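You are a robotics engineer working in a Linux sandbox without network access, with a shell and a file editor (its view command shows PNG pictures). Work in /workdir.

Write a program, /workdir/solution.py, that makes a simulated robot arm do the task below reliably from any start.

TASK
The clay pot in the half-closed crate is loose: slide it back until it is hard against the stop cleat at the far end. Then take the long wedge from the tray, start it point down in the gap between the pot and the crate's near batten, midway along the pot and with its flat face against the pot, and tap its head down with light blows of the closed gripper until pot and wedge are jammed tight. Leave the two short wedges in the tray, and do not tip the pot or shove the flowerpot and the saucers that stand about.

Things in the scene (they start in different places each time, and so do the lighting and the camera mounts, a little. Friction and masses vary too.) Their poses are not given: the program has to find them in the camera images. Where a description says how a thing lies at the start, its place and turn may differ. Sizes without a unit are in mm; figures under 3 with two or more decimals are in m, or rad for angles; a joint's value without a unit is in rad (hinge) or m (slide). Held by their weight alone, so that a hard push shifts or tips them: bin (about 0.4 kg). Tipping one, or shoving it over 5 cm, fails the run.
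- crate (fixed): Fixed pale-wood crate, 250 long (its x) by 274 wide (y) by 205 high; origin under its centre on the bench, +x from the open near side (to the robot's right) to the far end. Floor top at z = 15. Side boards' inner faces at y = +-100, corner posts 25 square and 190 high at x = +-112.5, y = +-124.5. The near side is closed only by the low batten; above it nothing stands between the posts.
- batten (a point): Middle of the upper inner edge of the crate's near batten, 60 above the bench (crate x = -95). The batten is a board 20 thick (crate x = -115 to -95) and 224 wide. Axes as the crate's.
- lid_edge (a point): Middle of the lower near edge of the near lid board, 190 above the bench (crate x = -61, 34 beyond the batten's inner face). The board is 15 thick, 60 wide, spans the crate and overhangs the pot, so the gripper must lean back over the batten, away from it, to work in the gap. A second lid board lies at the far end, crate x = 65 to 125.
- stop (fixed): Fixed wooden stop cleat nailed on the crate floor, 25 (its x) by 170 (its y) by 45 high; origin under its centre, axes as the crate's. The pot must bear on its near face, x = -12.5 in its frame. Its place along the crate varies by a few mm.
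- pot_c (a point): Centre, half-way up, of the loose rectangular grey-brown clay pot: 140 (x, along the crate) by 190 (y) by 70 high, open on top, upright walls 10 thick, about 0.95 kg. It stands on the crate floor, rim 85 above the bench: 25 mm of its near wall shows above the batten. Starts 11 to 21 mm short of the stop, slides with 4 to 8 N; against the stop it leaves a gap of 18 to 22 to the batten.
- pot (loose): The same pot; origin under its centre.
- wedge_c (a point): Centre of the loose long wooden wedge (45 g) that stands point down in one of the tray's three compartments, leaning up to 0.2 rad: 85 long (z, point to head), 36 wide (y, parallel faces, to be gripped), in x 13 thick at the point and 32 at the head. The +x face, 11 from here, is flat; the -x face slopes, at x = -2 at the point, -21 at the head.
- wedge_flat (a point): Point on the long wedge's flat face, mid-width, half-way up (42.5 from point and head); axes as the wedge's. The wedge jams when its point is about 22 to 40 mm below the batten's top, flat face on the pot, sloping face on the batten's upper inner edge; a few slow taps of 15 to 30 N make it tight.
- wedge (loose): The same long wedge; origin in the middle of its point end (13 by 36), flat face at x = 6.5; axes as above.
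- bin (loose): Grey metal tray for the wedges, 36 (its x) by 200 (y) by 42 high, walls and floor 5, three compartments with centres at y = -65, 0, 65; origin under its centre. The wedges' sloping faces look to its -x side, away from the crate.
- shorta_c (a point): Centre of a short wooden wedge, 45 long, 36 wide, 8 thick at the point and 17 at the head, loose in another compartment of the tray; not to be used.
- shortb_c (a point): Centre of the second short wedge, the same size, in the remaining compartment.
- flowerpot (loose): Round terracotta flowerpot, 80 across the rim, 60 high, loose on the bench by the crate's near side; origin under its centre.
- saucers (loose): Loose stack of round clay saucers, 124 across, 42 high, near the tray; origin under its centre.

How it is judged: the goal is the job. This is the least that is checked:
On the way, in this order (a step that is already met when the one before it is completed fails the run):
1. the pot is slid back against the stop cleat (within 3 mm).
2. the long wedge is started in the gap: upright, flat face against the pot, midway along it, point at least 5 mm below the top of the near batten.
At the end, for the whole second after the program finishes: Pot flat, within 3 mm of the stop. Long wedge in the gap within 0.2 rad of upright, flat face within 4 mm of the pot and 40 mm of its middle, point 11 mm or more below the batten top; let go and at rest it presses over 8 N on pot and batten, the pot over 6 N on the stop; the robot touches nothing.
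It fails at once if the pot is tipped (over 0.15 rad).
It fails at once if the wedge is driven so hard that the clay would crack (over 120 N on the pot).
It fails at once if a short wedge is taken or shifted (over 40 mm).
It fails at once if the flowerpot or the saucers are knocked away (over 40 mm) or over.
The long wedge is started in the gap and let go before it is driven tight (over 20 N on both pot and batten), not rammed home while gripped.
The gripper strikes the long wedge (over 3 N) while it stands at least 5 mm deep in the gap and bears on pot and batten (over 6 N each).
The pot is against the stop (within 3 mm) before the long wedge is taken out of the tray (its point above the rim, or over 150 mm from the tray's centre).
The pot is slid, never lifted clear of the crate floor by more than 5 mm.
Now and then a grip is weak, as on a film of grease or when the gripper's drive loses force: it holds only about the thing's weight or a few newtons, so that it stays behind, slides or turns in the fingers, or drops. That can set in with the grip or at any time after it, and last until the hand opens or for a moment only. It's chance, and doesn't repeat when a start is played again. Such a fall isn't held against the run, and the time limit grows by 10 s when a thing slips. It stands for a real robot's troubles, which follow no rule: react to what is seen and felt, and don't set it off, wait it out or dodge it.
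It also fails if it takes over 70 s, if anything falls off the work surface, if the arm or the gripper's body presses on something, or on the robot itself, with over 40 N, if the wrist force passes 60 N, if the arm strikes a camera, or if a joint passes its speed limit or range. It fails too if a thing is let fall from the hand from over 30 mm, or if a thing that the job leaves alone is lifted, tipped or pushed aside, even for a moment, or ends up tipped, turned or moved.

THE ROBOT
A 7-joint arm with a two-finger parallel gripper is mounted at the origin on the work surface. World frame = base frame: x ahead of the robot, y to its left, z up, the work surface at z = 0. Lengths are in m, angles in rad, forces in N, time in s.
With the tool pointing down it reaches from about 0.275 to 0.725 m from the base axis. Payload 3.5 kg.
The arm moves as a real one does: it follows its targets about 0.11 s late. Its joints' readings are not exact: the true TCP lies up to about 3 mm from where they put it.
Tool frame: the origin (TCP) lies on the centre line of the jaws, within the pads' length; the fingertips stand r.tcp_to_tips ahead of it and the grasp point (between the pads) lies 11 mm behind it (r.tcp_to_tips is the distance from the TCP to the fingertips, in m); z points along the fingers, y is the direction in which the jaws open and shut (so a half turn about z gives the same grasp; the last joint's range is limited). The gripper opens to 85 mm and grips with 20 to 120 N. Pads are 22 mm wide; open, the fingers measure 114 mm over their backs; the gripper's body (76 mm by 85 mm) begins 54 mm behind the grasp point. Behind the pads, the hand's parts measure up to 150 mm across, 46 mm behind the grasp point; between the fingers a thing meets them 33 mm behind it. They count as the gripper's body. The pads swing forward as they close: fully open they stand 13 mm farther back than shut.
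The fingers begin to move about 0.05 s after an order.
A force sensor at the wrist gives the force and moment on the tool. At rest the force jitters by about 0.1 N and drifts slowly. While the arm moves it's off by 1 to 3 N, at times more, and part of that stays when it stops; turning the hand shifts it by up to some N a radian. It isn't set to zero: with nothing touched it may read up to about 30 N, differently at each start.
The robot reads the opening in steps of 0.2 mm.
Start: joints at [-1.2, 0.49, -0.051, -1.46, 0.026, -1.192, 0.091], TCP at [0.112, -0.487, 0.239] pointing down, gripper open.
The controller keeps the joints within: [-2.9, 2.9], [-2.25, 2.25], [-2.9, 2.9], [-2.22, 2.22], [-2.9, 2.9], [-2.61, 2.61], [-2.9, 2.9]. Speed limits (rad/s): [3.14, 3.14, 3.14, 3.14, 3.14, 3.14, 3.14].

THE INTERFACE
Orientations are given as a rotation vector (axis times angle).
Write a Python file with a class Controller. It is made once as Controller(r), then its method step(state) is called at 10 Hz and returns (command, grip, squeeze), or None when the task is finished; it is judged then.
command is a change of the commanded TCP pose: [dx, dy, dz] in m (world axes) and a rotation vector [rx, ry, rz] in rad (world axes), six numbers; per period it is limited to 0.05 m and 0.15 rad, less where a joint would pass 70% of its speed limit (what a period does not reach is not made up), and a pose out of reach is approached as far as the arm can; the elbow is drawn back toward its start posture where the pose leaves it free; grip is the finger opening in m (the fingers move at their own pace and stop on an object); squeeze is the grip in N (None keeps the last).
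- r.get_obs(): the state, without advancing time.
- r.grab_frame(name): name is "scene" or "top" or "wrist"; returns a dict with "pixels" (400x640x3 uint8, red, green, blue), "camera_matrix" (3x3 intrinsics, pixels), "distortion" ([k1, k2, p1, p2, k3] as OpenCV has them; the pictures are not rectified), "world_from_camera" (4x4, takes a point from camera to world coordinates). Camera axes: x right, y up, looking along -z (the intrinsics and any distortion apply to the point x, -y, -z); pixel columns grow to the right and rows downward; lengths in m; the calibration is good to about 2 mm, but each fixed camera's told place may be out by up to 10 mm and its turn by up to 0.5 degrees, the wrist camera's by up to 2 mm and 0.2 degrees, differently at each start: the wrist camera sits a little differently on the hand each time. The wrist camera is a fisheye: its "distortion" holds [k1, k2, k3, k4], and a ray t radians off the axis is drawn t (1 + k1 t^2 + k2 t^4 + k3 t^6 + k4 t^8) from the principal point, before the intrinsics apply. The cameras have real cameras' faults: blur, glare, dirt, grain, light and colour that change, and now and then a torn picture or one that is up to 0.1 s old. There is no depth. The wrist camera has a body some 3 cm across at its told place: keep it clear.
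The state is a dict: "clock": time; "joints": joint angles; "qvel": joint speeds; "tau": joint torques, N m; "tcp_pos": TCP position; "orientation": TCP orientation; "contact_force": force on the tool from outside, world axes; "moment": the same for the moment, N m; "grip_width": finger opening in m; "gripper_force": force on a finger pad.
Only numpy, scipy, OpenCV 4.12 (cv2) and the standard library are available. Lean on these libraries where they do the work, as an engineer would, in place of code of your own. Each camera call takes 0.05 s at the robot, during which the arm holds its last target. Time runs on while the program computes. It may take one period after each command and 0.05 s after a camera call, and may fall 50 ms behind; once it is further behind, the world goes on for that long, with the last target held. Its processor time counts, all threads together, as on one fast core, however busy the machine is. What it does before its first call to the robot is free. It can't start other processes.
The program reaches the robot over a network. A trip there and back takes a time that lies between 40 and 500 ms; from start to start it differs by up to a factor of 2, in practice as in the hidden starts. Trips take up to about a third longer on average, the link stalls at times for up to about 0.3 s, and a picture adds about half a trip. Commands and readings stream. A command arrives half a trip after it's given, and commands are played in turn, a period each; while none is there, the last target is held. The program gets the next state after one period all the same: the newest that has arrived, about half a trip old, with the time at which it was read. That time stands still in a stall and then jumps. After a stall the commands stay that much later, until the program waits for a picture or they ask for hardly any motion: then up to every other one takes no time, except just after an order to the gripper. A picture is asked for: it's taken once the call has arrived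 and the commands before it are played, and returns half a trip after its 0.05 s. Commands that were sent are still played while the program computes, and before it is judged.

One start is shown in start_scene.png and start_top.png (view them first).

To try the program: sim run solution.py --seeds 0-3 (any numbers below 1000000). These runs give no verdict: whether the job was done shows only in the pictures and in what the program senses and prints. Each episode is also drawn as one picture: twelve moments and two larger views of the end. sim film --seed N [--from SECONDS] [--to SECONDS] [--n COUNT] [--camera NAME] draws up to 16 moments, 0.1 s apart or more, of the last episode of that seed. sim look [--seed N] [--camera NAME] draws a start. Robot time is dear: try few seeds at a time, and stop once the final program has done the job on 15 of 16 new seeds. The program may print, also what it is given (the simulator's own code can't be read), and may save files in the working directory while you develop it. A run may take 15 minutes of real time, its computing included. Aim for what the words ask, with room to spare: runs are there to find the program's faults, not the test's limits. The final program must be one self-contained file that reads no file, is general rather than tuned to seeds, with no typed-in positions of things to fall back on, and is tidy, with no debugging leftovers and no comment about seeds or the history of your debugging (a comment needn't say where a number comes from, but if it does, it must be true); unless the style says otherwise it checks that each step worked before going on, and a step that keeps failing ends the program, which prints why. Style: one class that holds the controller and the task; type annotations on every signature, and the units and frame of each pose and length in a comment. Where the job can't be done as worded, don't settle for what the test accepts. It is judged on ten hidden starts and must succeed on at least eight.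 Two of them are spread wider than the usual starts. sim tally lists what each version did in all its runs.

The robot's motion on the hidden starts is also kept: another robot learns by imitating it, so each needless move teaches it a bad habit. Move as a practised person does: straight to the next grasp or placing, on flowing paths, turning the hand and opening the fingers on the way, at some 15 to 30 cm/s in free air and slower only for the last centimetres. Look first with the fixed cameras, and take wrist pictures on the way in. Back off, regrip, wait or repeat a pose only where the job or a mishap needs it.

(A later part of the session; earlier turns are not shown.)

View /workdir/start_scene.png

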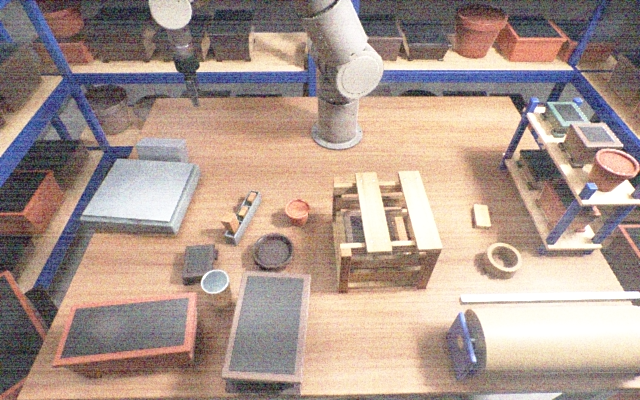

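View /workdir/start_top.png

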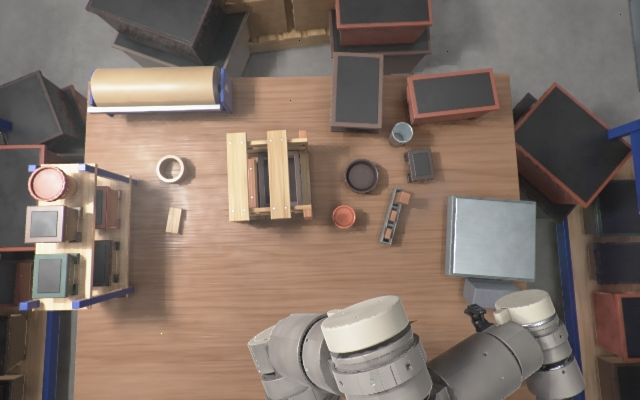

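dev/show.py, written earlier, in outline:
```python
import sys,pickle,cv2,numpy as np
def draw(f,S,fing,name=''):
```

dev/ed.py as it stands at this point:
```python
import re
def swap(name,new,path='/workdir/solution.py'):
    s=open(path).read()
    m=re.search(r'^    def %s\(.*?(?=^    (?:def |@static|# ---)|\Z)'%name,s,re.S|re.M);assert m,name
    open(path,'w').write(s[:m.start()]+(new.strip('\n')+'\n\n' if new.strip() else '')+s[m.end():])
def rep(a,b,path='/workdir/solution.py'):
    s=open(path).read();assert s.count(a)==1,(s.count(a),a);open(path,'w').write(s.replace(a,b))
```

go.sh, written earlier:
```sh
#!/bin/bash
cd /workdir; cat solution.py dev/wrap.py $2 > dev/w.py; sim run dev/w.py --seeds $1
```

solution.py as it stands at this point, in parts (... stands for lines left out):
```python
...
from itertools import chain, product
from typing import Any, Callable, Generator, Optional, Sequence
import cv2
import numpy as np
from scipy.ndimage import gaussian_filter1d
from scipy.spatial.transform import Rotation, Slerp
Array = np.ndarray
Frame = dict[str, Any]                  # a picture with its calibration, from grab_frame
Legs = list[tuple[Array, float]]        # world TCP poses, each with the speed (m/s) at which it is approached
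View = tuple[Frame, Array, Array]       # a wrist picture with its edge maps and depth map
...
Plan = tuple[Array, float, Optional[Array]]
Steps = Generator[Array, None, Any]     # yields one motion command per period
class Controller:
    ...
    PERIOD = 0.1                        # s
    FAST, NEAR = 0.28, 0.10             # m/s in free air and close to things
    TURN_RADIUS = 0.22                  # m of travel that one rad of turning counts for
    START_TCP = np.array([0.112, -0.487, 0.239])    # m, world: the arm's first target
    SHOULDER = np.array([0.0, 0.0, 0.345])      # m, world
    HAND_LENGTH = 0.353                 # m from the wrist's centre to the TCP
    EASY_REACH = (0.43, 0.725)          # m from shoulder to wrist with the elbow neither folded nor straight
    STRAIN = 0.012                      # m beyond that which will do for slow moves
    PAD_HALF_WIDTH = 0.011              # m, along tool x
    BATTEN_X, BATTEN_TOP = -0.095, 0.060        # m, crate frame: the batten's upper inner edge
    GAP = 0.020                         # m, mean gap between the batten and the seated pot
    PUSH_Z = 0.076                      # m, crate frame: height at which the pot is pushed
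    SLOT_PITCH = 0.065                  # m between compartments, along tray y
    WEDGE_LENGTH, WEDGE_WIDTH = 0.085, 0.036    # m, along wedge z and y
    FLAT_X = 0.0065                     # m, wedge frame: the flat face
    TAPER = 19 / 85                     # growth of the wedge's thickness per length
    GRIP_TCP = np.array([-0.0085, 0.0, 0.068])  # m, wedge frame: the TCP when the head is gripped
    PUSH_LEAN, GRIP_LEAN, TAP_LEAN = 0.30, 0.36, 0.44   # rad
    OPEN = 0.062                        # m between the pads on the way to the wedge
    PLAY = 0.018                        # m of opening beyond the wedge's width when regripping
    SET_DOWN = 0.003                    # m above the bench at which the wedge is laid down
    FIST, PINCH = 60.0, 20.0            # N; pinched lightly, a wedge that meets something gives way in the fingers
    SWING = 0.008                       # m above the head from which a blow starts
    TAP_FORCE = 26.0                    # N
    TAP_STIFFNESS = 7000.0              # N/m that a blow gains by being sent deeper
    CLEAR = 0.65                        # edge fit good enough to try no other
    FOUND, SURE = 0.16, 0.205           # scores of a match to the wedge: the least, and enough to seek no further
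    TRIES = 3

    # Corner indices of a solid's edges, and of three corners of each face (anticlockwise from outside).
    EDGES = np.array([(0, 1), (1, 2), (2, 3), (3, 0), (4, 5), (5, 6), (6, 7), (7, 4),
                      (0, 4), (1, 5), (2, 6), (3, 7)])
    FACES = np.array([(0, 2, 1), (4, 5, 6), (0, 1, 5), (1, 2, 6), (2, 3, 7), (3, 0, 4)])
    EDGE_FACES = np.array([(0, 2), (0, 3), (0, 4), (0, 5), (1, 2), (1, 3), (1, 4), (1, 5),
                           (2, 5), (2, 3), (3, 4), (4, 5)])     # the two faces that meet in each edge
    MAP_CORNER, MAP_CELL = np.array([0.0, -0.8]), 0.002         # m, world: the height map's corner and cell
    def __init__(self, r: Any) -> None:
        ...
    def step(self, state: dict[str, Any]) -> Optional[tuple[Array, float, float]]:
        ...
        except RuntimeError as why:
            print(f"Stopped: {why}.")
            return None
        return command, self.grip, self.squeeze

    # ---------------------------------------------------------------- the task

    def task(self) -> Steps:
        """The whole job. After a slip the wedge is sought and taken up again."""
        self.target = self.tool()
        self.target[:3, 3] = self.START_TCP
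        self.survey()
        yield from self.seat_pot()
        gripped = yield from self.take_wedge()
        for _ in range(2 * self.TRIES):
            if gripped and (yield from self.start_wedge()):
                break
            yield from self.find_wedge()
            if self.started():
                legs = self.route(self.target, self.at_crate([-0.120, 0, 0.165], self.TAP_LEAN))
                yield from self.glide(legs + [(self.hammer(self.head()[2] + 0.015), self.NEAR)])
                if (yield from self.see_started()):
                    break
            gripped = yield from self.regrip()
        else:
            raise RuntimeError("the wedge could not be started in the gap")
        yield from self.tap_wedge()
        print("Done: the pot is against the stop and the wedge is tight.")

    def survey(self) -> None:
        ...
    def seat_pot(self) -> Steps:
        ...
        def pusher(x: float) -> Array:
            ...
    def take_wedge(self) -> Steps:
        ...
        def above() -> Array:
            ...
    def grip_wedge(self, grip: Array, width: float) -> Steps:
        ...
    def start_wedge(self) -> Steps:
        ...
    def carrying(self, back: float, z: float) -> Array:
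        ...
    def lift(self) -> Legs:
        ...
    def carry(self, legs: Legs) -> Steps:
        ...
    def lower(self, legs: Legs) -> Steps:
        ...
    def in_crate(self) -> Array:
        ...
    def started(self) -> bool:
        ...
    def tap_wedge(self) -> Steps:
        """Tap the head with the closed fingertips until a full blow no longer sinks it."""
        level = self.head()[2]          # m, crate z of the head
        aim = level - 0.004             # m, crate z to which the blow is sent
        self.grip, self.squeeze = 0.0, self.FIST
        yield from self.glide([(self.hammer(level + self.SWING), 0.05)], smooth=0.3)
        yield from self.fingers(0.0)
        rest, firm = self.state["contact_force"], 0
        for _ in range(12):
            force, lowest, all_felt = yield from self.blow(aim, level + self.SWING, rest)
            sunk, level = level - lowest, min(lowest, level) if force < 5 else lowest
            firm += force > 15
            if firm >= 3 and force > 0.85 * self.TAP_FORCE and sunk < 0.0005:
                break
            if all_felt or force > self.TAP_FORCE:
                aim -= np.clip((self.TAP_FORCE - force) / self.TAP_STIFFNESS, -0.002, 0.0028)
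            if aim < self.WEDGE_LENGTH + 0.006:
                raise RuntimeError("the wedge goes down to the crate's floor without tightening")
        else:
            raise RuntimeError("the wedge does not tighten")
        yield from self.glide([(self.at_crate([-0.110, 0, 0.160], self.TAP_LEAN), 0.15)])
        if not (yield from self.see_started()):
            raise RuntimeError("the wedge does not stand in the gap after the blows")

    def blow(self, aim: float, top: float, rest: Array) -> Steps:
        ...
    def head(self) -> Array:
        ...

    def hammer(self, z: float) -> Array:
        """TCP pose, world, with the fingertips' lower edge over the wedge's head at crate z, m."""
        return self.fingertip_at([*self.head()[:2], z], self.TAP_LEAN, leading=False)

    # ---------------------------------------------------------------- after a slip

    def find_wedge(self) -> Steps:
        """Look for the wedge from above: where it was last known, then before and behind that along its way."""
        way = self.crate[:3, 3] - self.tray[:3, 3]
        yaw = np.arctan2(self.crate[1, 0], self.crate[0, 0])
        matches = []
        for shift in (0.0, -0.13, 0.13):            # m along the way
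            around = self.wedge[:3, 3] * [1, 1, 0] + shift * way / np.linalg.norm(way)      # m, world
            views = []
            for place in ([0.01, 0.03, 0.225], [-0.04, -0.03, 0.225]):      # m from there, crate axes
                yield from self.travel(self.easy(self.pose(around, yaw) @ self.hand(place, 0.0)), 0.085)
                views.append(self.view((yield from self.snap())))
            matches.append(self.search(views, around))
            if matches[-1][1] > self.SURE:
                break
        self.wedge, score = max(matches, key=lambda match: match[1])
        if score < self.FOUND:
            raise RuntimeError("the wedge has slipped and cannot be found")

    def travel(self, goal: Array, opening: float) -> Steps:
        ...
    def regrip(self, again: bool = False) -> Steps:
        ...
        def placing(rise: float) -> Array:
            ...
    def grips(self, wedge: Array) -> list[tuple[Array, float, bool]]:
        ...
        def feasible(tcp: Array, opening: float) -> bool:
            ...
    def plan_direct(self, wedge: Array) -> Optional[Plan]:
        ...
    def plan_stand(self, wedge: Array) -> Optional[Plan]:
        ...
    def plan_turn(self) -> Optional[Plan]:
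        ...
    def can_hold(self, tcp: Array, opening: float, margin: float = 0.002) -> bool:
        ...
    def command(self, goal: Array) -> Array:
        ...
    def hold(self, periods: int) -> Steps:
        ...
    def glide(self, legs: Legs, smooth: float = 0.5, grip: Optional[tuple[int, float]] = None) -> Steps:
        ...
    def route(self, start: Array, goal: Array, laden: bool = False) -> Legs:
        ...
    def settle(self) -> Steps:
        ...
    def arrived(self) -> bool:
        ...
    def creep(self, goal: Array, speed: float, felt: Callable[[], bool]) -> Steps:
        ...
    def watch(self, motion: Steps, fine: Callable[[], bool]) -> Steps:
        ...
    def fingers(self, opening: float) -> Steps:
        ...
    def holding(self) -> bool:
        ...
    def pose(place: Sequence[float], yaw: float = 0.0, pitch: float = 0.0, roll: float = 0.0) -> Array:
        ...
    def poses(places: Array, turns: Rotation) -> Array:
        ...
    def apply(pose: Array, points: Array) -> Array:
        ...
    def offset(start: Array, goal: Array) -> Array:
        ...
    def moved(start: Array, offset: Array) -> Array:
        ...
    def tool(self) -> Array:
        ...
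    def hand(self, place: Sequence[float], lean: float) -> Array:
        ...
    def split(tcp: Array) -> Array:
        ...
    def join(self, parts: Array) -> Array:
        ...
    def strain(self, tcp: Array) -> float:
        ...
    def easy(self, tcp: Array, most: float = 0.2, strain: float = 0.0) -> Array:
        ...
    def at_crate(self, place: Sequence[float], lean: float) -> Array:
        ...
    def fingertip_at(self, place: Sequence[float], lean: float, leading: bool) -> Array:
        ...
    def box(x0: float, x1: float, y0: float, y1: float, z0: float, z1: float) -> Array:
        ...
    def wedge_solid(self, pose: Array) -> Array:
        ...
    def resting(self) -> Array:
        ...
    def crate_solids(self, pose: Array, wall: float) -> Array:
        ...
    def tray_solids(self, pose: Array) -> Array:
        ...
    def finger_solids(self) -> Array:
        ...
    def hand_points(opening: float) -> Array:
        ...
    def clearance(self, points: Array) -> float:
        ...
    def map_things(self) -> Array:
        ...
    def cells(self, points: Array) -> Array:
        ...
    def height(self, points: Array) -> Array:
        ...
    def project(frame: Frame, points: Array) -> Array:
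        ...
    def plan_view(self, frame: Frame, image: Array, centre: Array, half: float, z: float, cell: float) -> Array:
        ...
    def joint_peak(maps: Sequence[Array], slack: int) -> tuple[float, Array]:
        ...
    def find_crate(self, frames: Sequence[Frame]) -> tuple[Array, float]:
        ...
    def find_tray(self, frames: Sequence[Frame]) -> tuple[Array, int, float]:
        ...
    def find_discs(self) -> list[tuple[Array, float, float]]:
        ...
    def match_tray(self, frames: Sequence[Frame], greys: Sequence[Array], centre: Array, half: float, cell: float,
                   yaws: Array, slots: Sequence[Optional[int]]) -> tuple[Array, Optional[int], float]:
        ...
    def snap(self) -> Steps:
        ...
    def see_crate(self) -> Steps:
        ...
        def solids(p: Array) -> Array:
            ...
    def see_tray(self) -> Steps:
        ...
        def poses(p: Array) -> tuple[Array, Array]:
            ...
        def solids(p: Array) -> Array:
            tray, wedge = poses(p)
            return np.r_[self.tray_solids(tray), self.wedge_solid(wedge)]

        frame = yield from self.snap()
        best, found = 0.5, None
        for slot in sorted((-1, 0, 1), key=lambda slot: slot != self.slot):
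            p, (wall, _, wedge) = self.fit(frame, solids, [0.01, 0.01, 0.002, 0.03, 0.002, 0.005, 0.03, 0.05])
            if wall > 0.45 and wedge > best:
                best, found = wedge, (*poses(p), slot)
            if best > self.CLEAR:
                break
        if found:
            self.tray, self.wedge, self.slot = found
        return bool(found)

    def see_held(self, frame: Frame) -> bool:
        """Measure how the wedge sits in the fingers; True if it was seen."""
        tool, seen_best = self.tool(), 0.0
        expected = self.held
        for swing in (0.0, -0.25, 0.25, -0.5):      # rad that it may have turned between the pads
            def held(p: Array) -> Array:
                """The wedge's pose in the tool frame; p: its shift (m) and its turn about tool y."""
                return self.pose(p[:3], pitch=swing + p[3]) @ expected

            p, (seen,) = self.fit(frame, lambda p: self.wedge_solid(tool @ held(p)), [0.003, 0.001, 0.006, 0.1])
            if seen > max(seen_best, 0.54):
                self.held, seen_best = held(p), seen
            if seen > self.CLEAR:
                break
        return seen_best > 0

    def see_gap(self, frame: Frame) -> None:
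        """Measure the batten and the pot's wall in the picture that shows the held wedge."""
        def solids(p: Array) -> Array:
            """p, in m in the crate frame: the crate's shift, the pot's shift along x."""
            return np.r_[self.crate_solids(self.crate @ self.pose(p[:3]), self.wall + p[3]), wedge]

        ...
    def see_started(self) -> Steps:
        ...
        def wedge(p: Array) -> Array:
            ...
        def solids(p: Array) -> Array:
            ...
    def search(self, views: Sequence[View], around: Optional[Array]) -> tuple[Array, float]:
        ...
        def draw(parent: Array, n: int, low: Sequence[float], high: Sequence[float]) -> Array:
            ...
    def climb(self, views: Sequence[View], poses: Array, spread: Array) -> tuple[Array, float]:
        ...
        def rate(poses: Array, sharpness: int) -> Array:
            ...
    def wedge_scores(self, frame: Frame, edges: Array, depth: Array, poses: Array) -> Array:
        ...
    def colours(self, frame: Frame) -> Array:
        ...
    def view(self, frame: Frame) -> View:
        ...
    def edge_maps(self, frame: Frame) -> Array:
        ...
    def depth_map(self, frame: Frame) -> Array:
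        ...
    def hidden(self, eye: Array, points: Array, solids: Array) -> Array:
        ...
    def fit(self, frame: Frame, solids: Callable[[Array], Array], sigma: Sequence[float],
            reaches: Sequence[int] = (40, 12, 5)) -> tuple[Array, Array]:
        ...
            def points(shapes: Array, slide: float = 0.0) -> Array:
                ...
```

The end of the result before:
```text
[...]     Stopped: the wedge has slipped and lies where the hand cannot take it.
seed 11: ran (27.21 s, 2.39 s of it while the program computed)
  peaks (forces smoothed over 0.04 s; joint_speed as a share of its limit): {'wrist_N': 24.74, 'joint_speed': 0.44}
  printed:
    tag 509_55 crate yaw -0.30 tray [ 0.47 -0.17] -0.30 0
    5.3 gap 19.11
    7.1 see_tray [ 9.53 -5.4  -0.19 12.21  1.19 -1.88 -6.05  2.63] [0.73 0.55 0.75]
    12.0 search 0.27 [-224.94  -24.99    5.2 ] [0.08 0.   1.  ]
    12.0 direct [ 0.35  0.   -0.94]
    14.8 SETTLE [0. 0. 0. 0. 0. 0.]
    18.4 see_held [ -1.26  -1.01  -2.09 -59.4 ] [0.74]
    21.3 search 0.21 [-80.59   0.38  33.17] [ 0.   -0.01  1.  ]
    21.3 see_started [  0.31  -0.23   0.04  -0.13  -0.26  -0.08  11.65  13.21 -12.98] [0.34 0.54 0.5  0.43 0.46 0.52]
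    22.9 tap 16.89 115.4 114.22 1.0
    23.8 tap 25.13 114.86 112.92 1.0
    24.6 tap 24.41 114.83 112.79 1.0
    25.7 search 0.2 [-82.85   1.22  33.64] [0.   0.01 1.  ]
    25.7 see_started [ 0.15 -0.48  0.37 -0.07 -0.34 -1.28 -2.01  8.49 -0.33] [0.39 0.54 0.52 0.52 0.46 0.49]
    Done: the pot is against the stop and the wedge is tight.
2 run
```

```bash
cd /workdir/dev; python3 show.py search 482_224; ./go.sh 18-18 dev/pull.py | grep -E "PULL|tap|seed"; cat > t6.py <<'E'
from show import *
d=pickle.load(open('runs/482_224.pkl','rb'));c.crate,c.tray,c.wall=d['crate'],d['tray'],d['wall'];c.first_frames=d['frames'][0];c.first_middle=(c.find_crate(c.first_frames)[0]+c.find_tray(c.first_frames)[0])[:2,3]/2;c.relief=c.map_things()
V=[]
for f,st in d['snaps'][-2:]: c.state=st;V.append(c.view(f))
c.wedge=c.tray;W,s=c.search(V,c.apply(c.crate,np.array([-.38,-.05,0])));c.wedge=W
print(W*100,s,len(c.grips(W)),c.find_discs())
E
python3 t6.py
```

View /workdir/dev/z.png

```text
seed 18: ran (30.63 s, 0.62 s of it while the program computed)
    17.5 tap 1.33 100.95 101.08 1.0
    18.5 tap 16.87 99.56 98.28 1.0
    19.4 tap 20.95 99.1 96.98 1.0
    20.3 tap 27.93 98.76 96.25 1.0
    PULL [  0.7   1.7  -1.4  -5.3  -8.1 -11.9 -17.9 -19.7 -14.5 -13.8 -13.7 -13.7 -13.9 -13.9 -13.3 -13.6 -13.8 -13.8 -13.7 -13.6 -13.6 -13.7 -13.7 -13.7 -13.7 -13.5 -13.8 -13.6 -13.7 -13.7]
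seed 18 drawn, picture: /workdir/pics/film_52_18.png
[[  4.9 -97.4 -21.9  49.4]
 [ 21.3  22.5 -95.1 -16.2]
 [ 97.6   0.   21.8   0.6]
 [  0.    0.    0.  100. ]] 0.25844243049621585 0 [(array([ 0.5, -0.1]), 0.04, 0.06), (array([ 0.6, -0.2]), 0.062, 0.042)]
```

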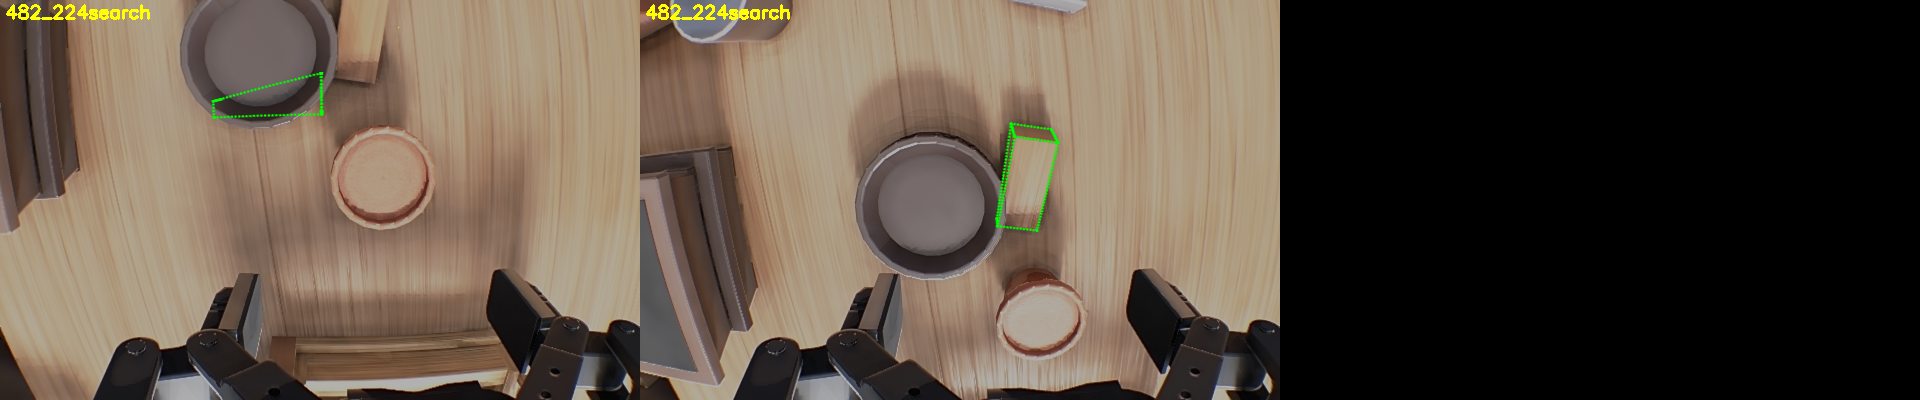

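```bash
cd /workdir; sed -i 's/for shift in (0.0, -0.13, 0.13):            # m along the way/for shift in (-0.04, -0.16, 0.09):          # m along the way; a loss is felt a little late/' solution.py; grep -n "for shift" solution.py; grep -nE "note|seed|open\(|pickle" solution.py; sim run solution.py --seeds 100-107
```

```text
303:        for shift in (-0.04, -0.16, 0.09):          # m along the way; a loss is felt a little late
seed 100: ran (23.52 s, 0.71 s of it while the program computed)
  peaks (forces smoothed over 0.04 s; joint_speed as a share of its limit): {'wrist_N': 26.05, 'joint_speed': 0.26}
  printed:
    Done: the pot is against the stop and the wedge is tight.
seed 101: ran (23.55 s, 0.62 s of it while the program computed)
  peaks (forces smoothed over 0.04 s; joint_speed as a share of its limit): {'wrist_N': 23.76, 'joint_speed': 0.35}
  printed:
    Done: the pot is against the stop and the wedge is tight.
seed 102: ran (22.66 s, 0.69 s of it while the program computed)
  peaks (forces smoothed over 0.04 s; joint_speed as a share of its limit): {'wrist_N': 25.39, 'joint_speed': 0.33}
  printed:
    Done: the pot is against the stop and the wedge is tight.
seed 103: ran (23.74 s, 0.61 s of it while the program computed)
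  peaks (forces smoothed over 0.04 s; joint_speed as a share of its limit): {'wrist_N': 28.55, 'joint_speed': 0.2}
  printed:
    Done: the pot is against the stop and the wedge is tight.
seed 104: ran (21.77 s, 0.63 s of it while the program computed)
  peaks (forces smoothed over 0.04 s; joint_speed as a share of its limit): {'wrist_N': 24.71, 'joint_speed': 0.22}
  printed:
    Done: the pot is against the stop and the wedge is tight.
seed 105: ran (23.32 s, 0.6 s of it while the program computed)
  peaks (forces smoothed over 0.04 s; joint_speed as a share of its limit): {'wrist_N': 25.21, 'joint_speed': 0.28}
  printed:
    Done: the pot is against the stop and the wedge is tight.
seed 106: ran (22.13 s, 0.58 s of it while the program computed)
  peaks (forces smoothed over 0.04 s; joint_speed as a share of its limit): {'wrist_N': 24.28, 'joint_speed': 0.2}
  printed:
    Done: the pot is against the stop and the wedge is tight.
seed 107: ran (22.84 s, 0.61 s of it while the program computed)
  peaks (forces smoothed over 0.04 s; joint_speed as a share of its limit): {'wrist_N': 25.7, 'joint_speed': 0.19}
  printed:
    Done: the pot is against the stop and the wedge is tight.
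seed 100 drawn, picture: /workdir/pics/film_60_100.png
seed 101 drawn, picture: /workdir/pics/film_60_101.png
seed 102 drawn, picture: /workdir/pics/film_60_102.png
seed 103 drawn, picture: /workdir/pics/film_60_103.png
seed 104 drawn, picture: /workdir/pics/film_60_104.png
seed 105 drawn, picture: /workdir/pics/film_60_105.png
seed 106 drawn, picture: /workdir/pics/film_60_106.png
seed 107 drawn, picture: /workdir/pics/film_60_107.png
8 run
```

```bash
cd /workdir; sim run solution.py --seeds 108-115 | grep -v printed: ; python3 - <<'E'
import cv2,glob,numpy as np
ims=[]
for s in range(100,116):
    im=cv2.imread(sorted(glob.glob(f'pics/film_*_{s}.png'))[-1])[675:]
    im=cv2.resize(np.hstack([im[60:380,100:520],im[60:380,740:1120]]),None,fx=.62,fy=.62,interpolation=cv2.INTER_AREA);cv2.putText(im,str(s),(4,16),0,.6,(0,255,255),2);ims.append(im)
cv2.imwrite('dev/z.png',np.vstack([np.hstack(ims[i:i+4]) for i in range(0,16,4)]))
E
```

View /workdir/dev/z.png

```text
seed 108: ran (19.32 s, 0.68 s of it while the program computed)
  peaks (forces smoothed over 0.04 s; joint_speed as a share of its limit): {'wrist_N': 26.17, 'joint_speed': 0.25}
    Done: the pot is against the stop and the wedge is tight.
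seed 109: ran (26.17 s, 0.42 s of it while the program computed)
  peaks (forces smoothed over 0.04 s; joint_speed as a share of its limit): {'wrist_N': 51.46, 'joint_speed': 0.64}
    Stopped: the wedge goes down to the crate's floor without tightening.
seed 110: ran (22.91 s, 0.57 s of it while the program computed)
  peaks (forces smoothed over 0.04 s; joint_speed as a share of its limit): {'wrist_N': 24.53, 'joint_speed': 0.29}
    Done: the pot is against the stop and the wedge is tight.
seed 111: ran (24.7 s, 0.62 s of it while the program computed)
  peaks (forces smoothed over 0.04 s; joint_speed as a share of its limit): {'wrist_N': 29.61, 'joint_speed': 0.22}
    Done: the pot is against the stop and the wedge is tight.
seed 112: ran (30.51 s, 2.23 s of it while the program computed)
  peaks (forces smoothed over 0.04 s; joint_speed as a share of its limit): {'wrist_N': 25.91, 'joint_speed': 0.31}
    Done: the pot is against the stop and the wedge is tight.
seed 113: ran (21.49 s, 0.6 s of it while the program computed)
  peaks (forces smoothed over 0.04 s; joint_speed as a share of its limit): {'wrist_N': 26.4, 'joint_speed': 0.19}
    Done: the pot is against the stop and the wedge is tight.
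seed 114: ran (22.83 s, 0.69 s of it while the program computed)
  peaks (forces smoothed over 0.04 s; joint_speed as a share of its limit): {'wrist_N': 23.12, 'joint_speed': 0.2}
    Done: the pot is against the stop and the wedge is tight.
seed 115: ran (22.93 s, 0.57 s of it while the program computed)
  peaks (forces smoothed over 0.04 s; joint_speed as a share of its limit): {'wrist_N': 24.88, 'joint_speed': 0.36}
    Done: the pot is against the stop and the wedge is tight.
seed 108 drawn, picture: /workdir/pics/film_68_108.png
seed 109 drawn, picture: /workdir/pics/film_68_109.png
seed 110 drawn, picture: /workdir/pics/film_68_110.png
seed 111 drawn, picture: /workdir/pics/film_68_111.png
seed 112 drawn, picture: /workdir/pics/film_68_112.png
seed 113 drawn, picture: /workdir/pics/film_68_113.png
seed 114 drawn, picture: /workdir/pics/film_68_114.png
seed 115 drawn, picture: /workdir/pics/film_68_115.png
8 run
```

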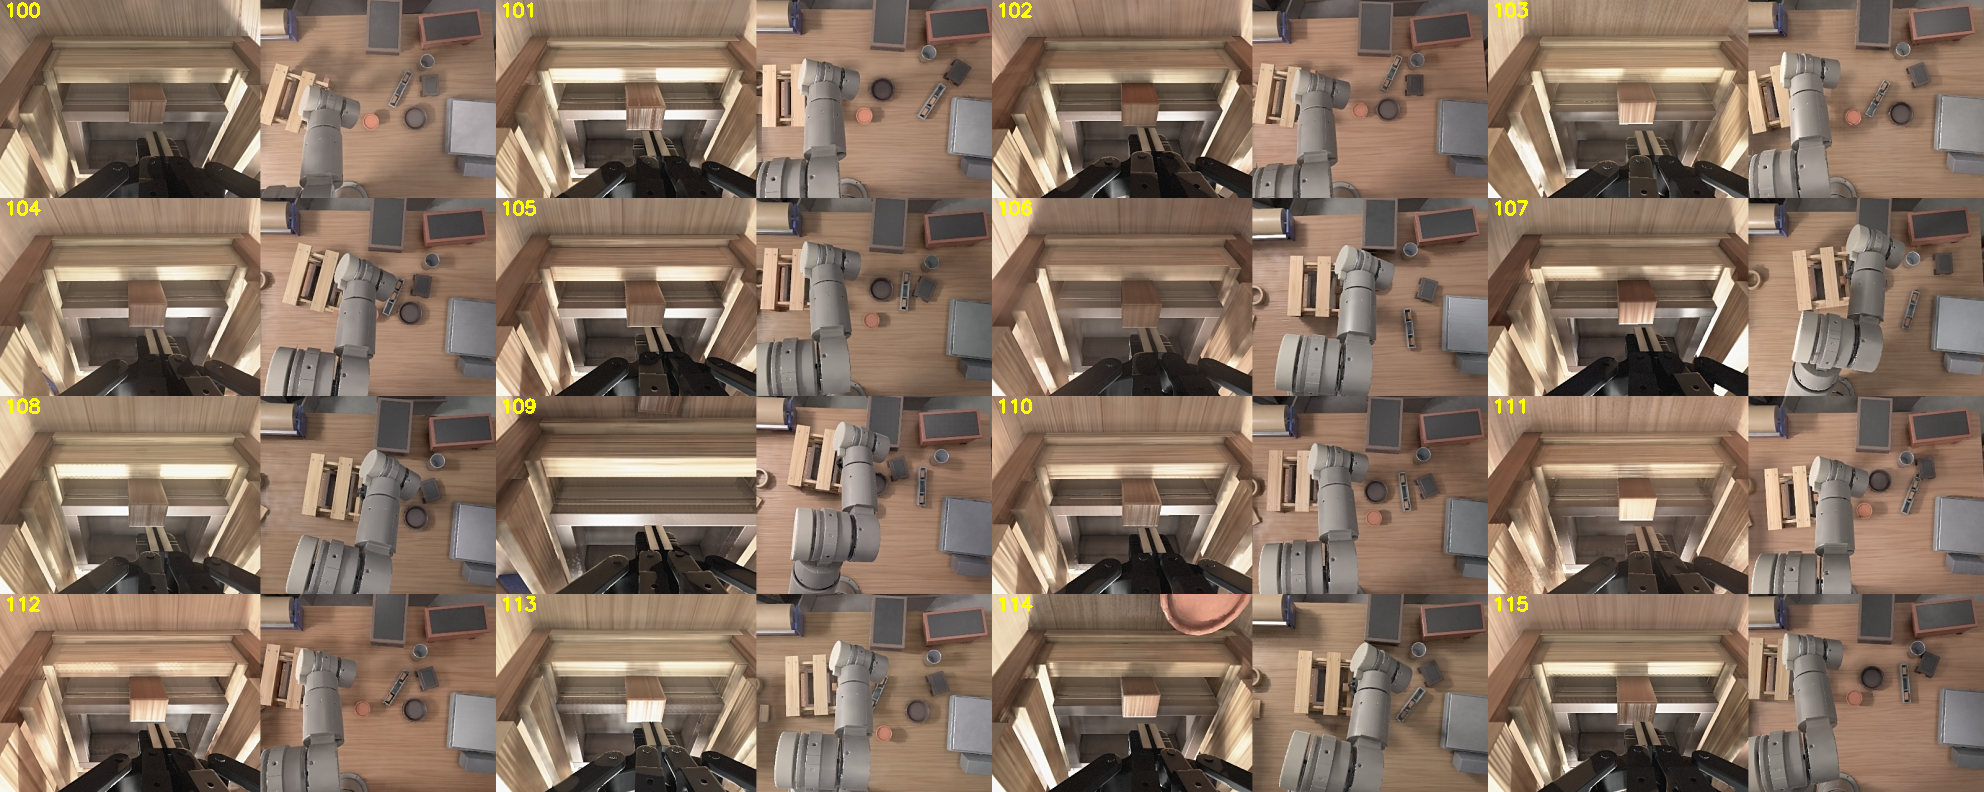

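```bash
cd /workdir; sim film --seed 109 --from 10.5 --to 17 --n 16 --camera wrist; sim film --seed 112 --from 8.5 --to 22 --n 16 --camera wrist
```

```text
picture: /workdir/pics/part_1_109.png
picture: /workdir/pics/part_2_112.png
```

View /workdir/pics/part_1_109.png

View /workdir/pics/part_2_112.png

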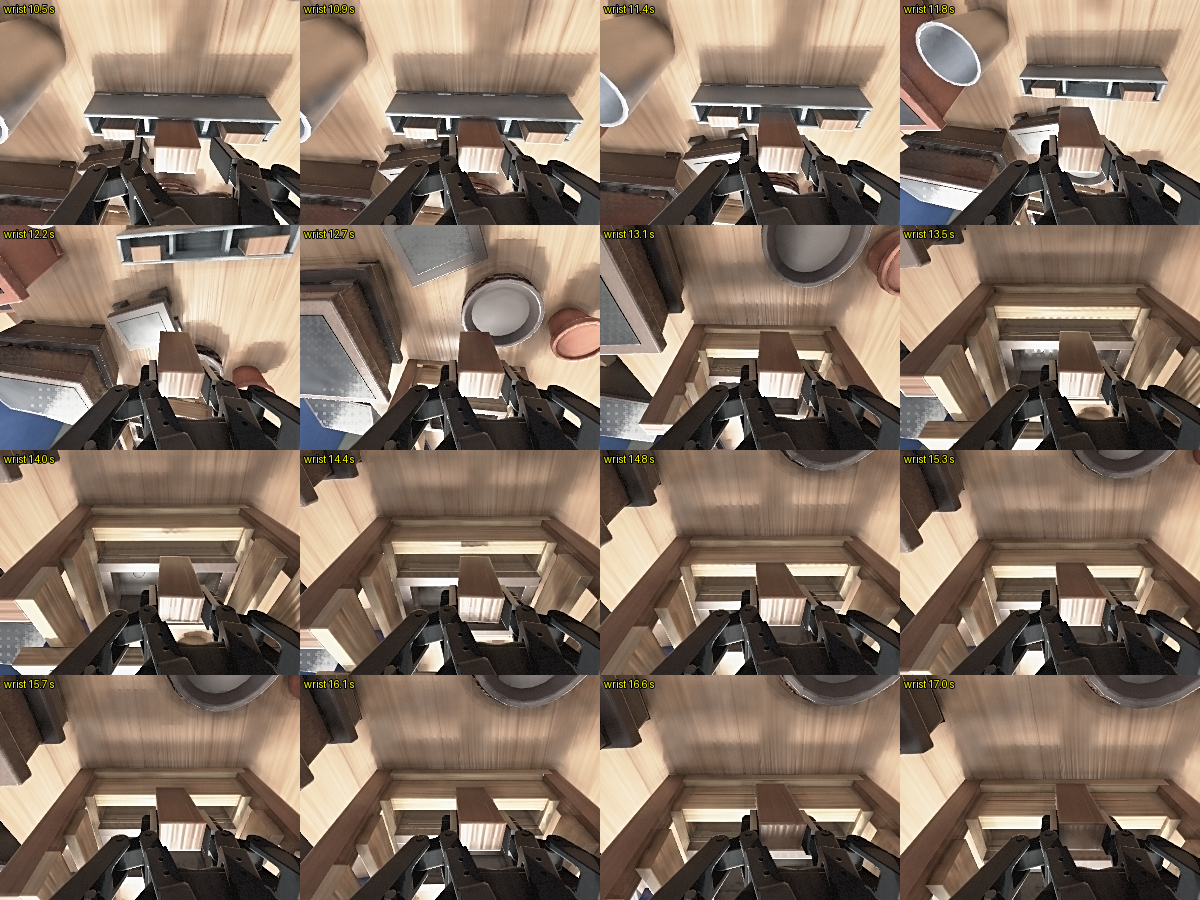

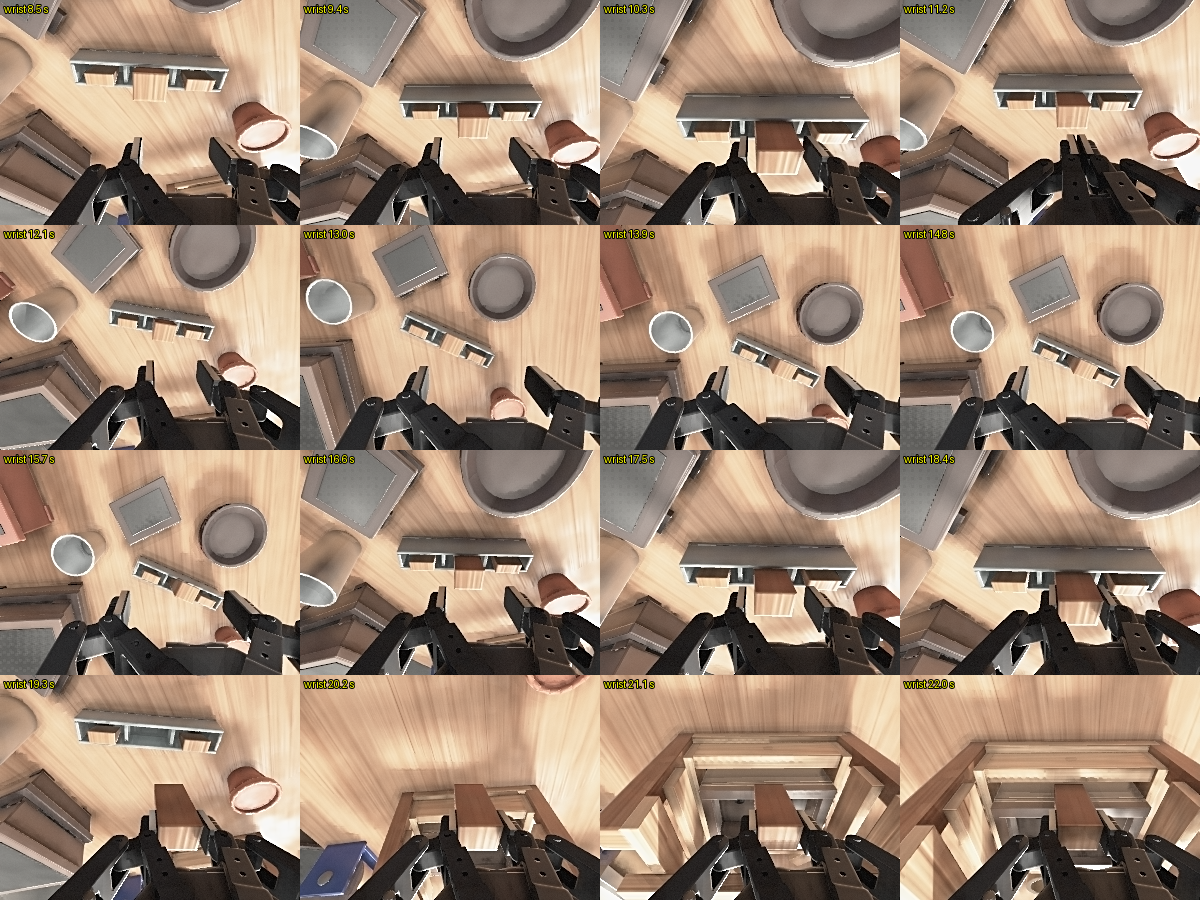

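```bash
cd /workdir/dev; ./go.sh 109-109 | cut -c1-170; t=$(ls -t runs/*.pkl | head -1); python3 show.py see_heldsearchsee_started $(basename $t .pkl)
```

View /workdir/dev/z.png

```text
seed 109: ran (26.11 s, 0.44 s of it while the program computed)
  peaks (forces smoothed over 0.04 s; joint_speed as a share of its limit): {'wrist_N': 50.95, 'joint_speed': 0.64}
  printed:
    tag 658_96 crate yaw -0.10 tray [ 0.56 -0.41] -0.06 0
    3.7 see_crate [ -0.39   7.77   0.46 -19.68   0.6 ] [0.52 0.59 0.56 0.57 0.7 ]
    6.5 gap 23.46
    9.3 see_tray [ 2.98  1.76 -0.06 20.79 -0.02 -2.51  5.4  14.69] [0.72 0.48 0.66]
    13.8 see_held [  4.88   2.21  -6.33 -22.93] [0.63]
    13.8 see_held [  4.77   2.06  -5.95 227.61] [0.63]
    13.8 see_held [   3.98    2.04   -0.4  -182.26] [0.56]
    13.8 see_held [  -9.16   -0.7    -9.83 -139.81] [0.73]
    13.8 see_gap [-0.04 -0.3   0.43 -2.56] [0.41 0.56 0.49 0.52 0.58 0.56]
    15.6 see_held [  4.15   0.57  -8.53 -14.41] [0.74]
    15.6 see_gap [ 0.22  0.11  0.2  -0.5 ] [0.42 0.57 0.52 0.51 0.56 0.58]
    18.5 search 0.16 [-82.7   -7.62  24.85] [0.   0.06 1.  ]
    18.5 see_started [ 0.02 -0.28  0.5  -0.33 -0.44 -1.74  0.57 11.83 39.56] [0.47 0.65 0.5  0.48 0.56 0.45]
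    21.1 tap 1.17 104.38 104.63 1.0
    22.0 tap 0.27 101.73 101.83 1.0
    22.9 tap 0.47 99.0 99.03 1.0
    23.8 tap 0.1 96.13 96.23 1.0
    24.7 tap 0.68 93.4 93.43 1.0
    Stopped: the wedge goes down to the crate's floor without tightening.
seed 109 drawn, picture: /workdir/pics/film_69_109.png
1 run
```

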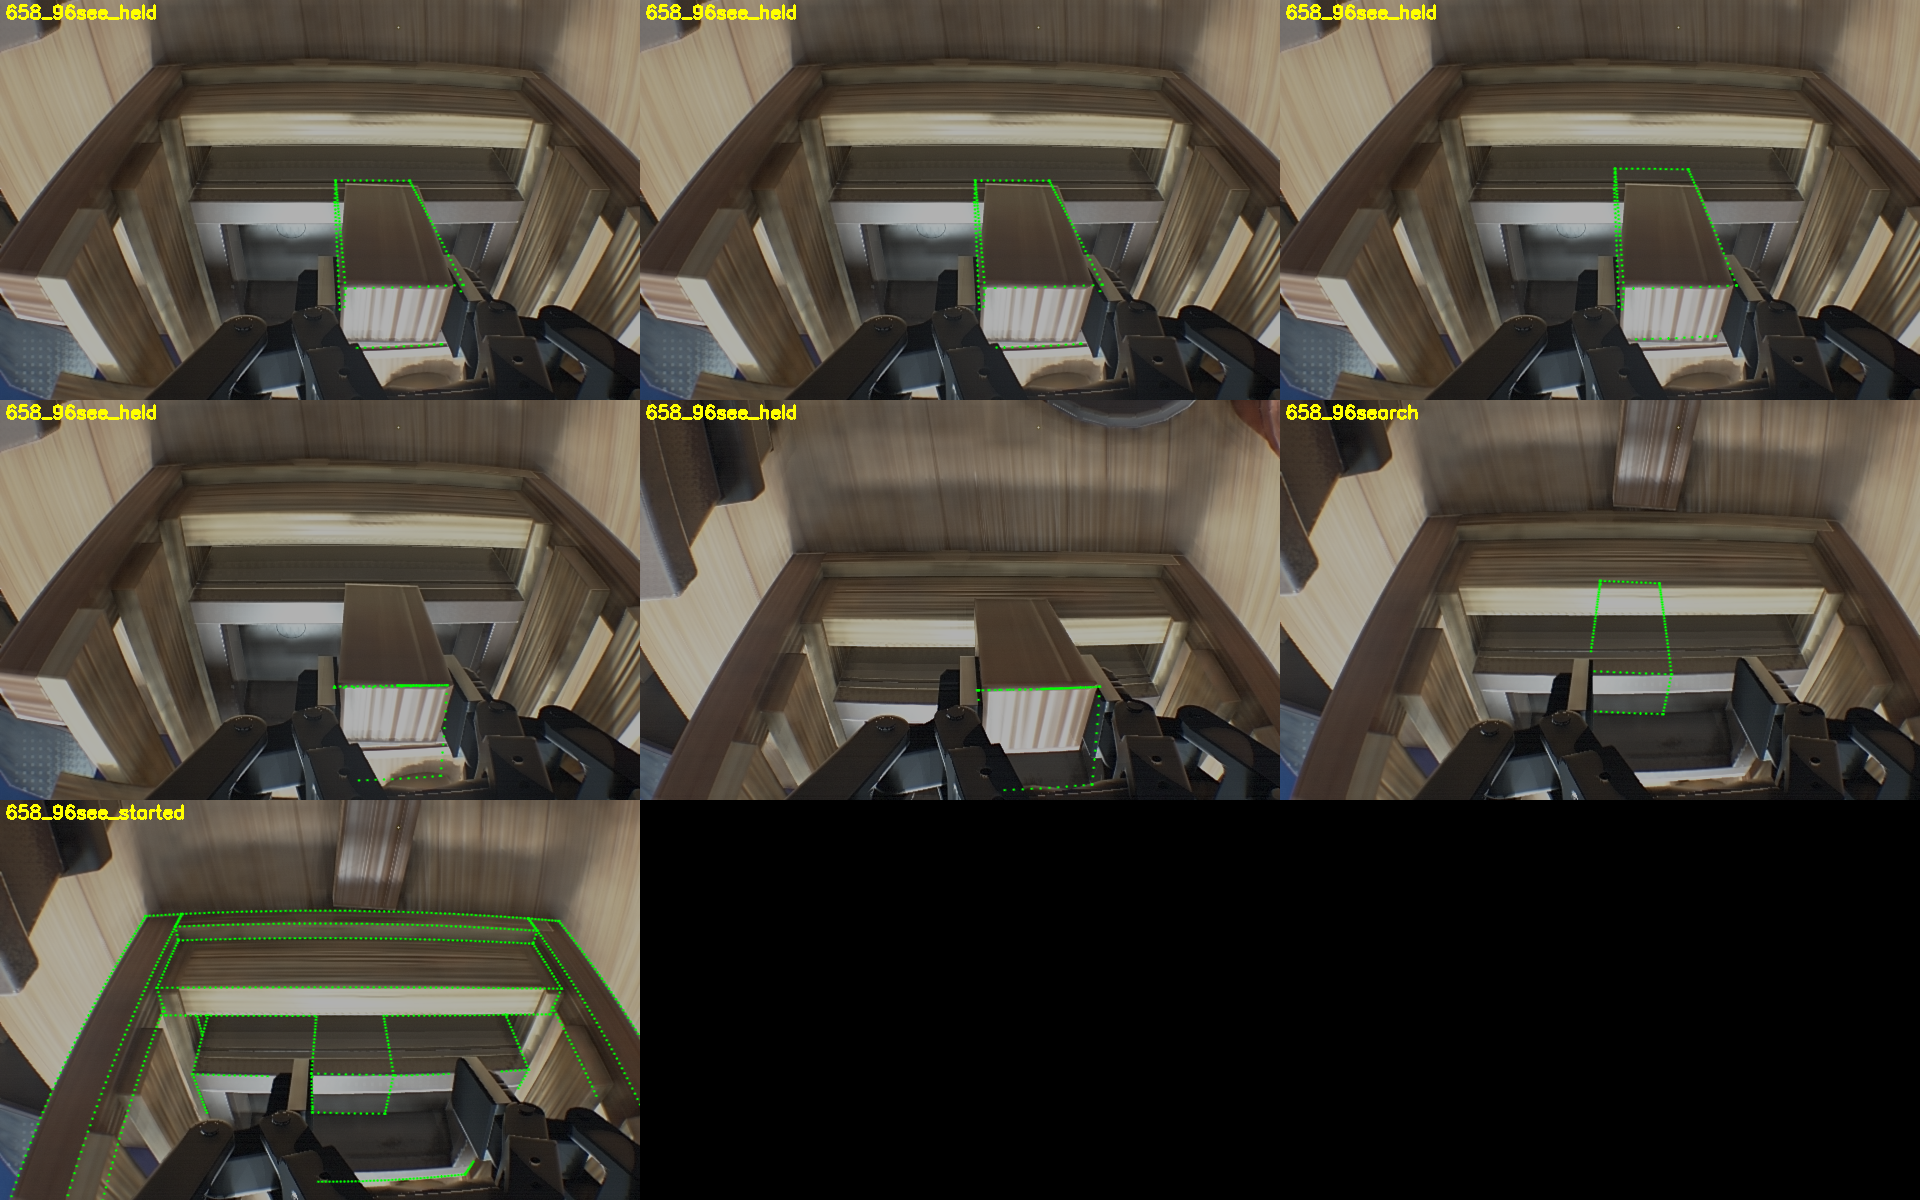

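```bash
cd /workdir/dev; cp ../solution.py v_prev.py; cat > p12.py <<'E'
from ed import *
swap('see_held','''
    def see_held(self, frame: Frame) -> bool:
        """Measure how the wedge sits in the fingers; True if it was seen."""
        def held(p: Array) -> Array:
            """The wedge's pose in the tool frame; p: its shift (m) and its turns about tool y and x."""
            return self.pose(p[:3], 0, swing + p[3], p[4]) @ self.held

        tool, fits = self.tool(), []
        kept, slipped = [0.0015, 0.001, 0.002, 0.03, 0.03], [0.003, 0.001, 0.006, 0.08, 0.03]
        for swing, sigma, bonus in ((0.0, kept, 0.03), (0.0, slipped, 0), (0.22, slipped, 0), (-0.15, slipped, 0)):
            p, (seen,) = self.fit(frame, lambda p: self.wedge_solid(tool @ held(p)), sigma, reaches=(24, 6))
            fits.append((seen + bonus, held(p)))
        seen, pose = max(fits, key=lambda fit: fit[0])
        if seen > 0.56:
            self.held = pose
        return seen > 0.56
''')
swap('task','''
    def task(self) -> Steps:
        """The whole job. After a slip the wedge is sought and started again."""
        self.target = self.tool()
        self.target[:3, 3] = self.START_TCP
        self.survey()
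        yield from self.seat_pot()
        standing = (yield from self.take_wedge()) and (yield from self.start_wedge())
        mishaps = 0
        while not (standing and (yield from self.tap_wedge())):
            mishaps += 1
            if mishaps > self.TRIES + 1:
                raise RuntimeError("the wedge could not be made to stand in the gap")
            standing = yield from self.recover()
        print("Done: the pot is against the stop and the wedge is tight.")
''')
rep('''    def find_wedge(self)''','''    def recover(self) -> Steps:
        """Find the wedge and, unless it has fallen into place, take it up again; True if it stands in the gap."""
        yield from self.find_wedge()
        if self.started():
            legs = self.route(self.target, self.at_crate([-0.120, 0, 0.165], self.TAP_LEAN))
            yield from self.glide(legs + [(self.hammer(self.head()[2] + 0.015), self.NEAR)])
            if (yield from self.see_started()):
                return True
        return (yield from self.regrip()) and (yield from self.start_wedge())

    def find_wedge(self)''')
rep('''no longer sinks it."""
        level = self.head()[2]          # m, crate z of the head
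''','''no longer sinks it; False if it is not there."""
        level = seen = self.head()[2]   # m, crate z of the head
''')
rep('''            if aim < self.WEDGE_LENGTH + 0.006:
''','''            if force < 3 and not firm and lowest < seen - 0.009:
                return False
            if aim < self.WEDGE_LENGTH + 0.006:
''')
rep('''            raise RuntimeError("the wedge does not stand in the gap after the blows")
''','''            raise RuntimeError("the wedge does not stand in the gap after the blows")
        return True
''')
rep("FOUND, SURE = 0.16, 0.205   ","FOUND, SURE = 0.172, 0.205  ")
rep("    CLEAR = 0.65                        # edge fit good enough to try no other\n","")
rep("if best > self.CLEAR:","if best > 0.65:")
E
python3 p12.py; cat > t7.py <<'E'
from show import *
import glob,time
nom=np.linalg.inv(c.hand(c.GRIP_TCP,c.GRIP_LEAN));of=c.fit;S=[]
def ff(*a,**k):
    p,s=of(*a,**k);S.append(s[0]);return p,s
c.fit=ff
for fn in sorted(glob.glob('runs/*.pkl')):
    d=pickle.load(open(fn,'rb'));X=[x for x in d['fits'] if x['name']=='see_held' and np.allclose(x['held'],nom,atol=1e-3)]
    if not X: continue
    x=X[0];c.state=x['state'];c.held=nom;S.clear();t=time.time();ok=c.see_held(x['f']);t=time.time()-t;ref=c.held;s0=np.array(S)*100
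    E=[]
    for sw,dz,dx in ((.23,0,0),(.12,.004,0),(0,.008,0),(.3,.006,.002),(-.1,0,0),(0,0,0)):
        c.held=np.linalg.inv(c.pose([dx,0,dz],0,sw))@ref;c.see_held(x['f']);e=np.linalg.inv(ref)@c.held;E.append(e[0,3]*1e3)
    e=np.linalg.inv(nom)@ref
    print(fn[5:-4].ljust(8),ok,s0,'point',e[:3,3]*1e3,'tilt',e[:2,2]*100,'| x err',np.array(E),'%.2f'%t)
E
OMP_NUM_THREADS=1 python3 t7.py
```

```text
442_99   True [78.4 78.4 80.  80.2] point [ 2.3 -3.1  1. ] tilt [-2.4  1.1] | x err [ 1.1 -0.1 -1.7  1.2 -1.2  0.1] 0.03
475_252  True [77.8 78.2 79.3 77.7] point [ 1.9 -0.9  1.1] tilt [-1.7  0.9] | x err [-0.1  0.3 -1.4  0.2 -1.9  0.8] 0.04
500_57   True [82.6 83.1 85.  84. ] point [-0.3 -2.4  1.3] tilt [-0.4  1.8] | x err [ 2.7  0.8 -1.1  3.2 -0.3 -0.5] 0.04
509_55   True [72.4 73.1 76.  70. ] point [ 4.8 -1.9  0.2] tilt [-3.   2.3] | x err [ 0.2 -0.1  0.5 -0.1  0.  -0. ] 0.04
518_101  True [67.9 68.3 50.7 68.3] point [ 2.9 -1.4  2.9] tilt [-2.1  1.8] | x err [ 1.7  1.1  0.2  1.  -0.4 -0.2] 0.04
524_234  True [78.4 80.  78.9 79.7] point [ 1.2 -2.4  1.8] tilt [-2.2  0.6] | x err [-0.7  0.3 -2.1 -0.5 -0.8 -0.2] 0.03
538_231  True [74.4 75.  78.8 74.2] point [ 0.3 -1.   1.6] tilt [-1.4  1.1] | x err [-0.7 -0.5 -2.1  0.2  0.1  0. ] 0.04
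553_189  True [79.4 80.1 79.  79.6] point [ 0.4 -0.2  1.9] tilt [-1.9 -0.7] | x err [-0.8 -0.2 -1.9 -1.  -0.5 -0.7] 0.03
558_222  True [75.6 76.1 76.  75.7] point [ 1.8 -0.1  2.1] tilt [-3.4 -0.2] | x err [-0.3  0.8 -1.5  0.2 -0.2 -0.1] 0.04
563_122  True [82.2 83.3 82.6 83.3] point [ 1.  -1.2  0.3] tilt [-2.   0.6] | x err [ 0.3 -0.6 -2.3 -0.8 -0.9 -0.1] 0.04
568_123  True [57.5 58.3 59.4 57.7] point [ 0.6 -0.7  1.2] tilt [0.2 0.5] | x err [ 0.3  0.2 -1.6  2.  -0.1  0.3] 0.03
586_137  True [76.4 76.6 76.9 76.6] point [ 2.8 -0.9  0.4] tilt [-3.8 -0.2] | x err [ 0.  -0.5 -3.1 -0.7 -2.2 -0.3] 0.04
602_211  True [72.4 72.6 76.6 69.6] point [-1.4 -1.8 -1.7] tilt [3.7 0.9] | x err [ 0.2 -1.3 -1.  -0.1  0.   0. ] 0.03
626_267  True [82.4 82.4 83.1 81.3] point [ 1.9 -0.6  1.4] tilt [-1.2 -0.5] | x err [-0.2  0.3 -1.7 -0.3 -0.3 -0.3] 0.03
649_101  True [76.7 78.5 80.9 79.2] point [-0.5 -0.6  1.6] tilt [-1.5  0. ] | x err [-0.8  0.1 -0.7 -0.2 -0.6 -0.7] 0.04
658_96   True [77.4 79.8 81.  80.2] point [-1.7  7.1  1.9] tilt [-2.4 -7.1] | x err [-0.3  0.5 -1.7  0.1 -0.   0.3] 0.03
669_87   True [71.5 71.9 74.9 69.4] point [ 0.7 -1.2 -0.2] tilt [-0.9  0.7] | x err [-0.3 -0.5 -1.4 -0.1 -0.5 -0.5] 0.04
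672_78   True [75.4 75.6 77.4 76.1] point [-0.9  0.  -0. ] tilt [-1.7 -0.1] | x err [-0.1  1.4 -0.7 -0.3 -0.6 -0.1] 0.03
```

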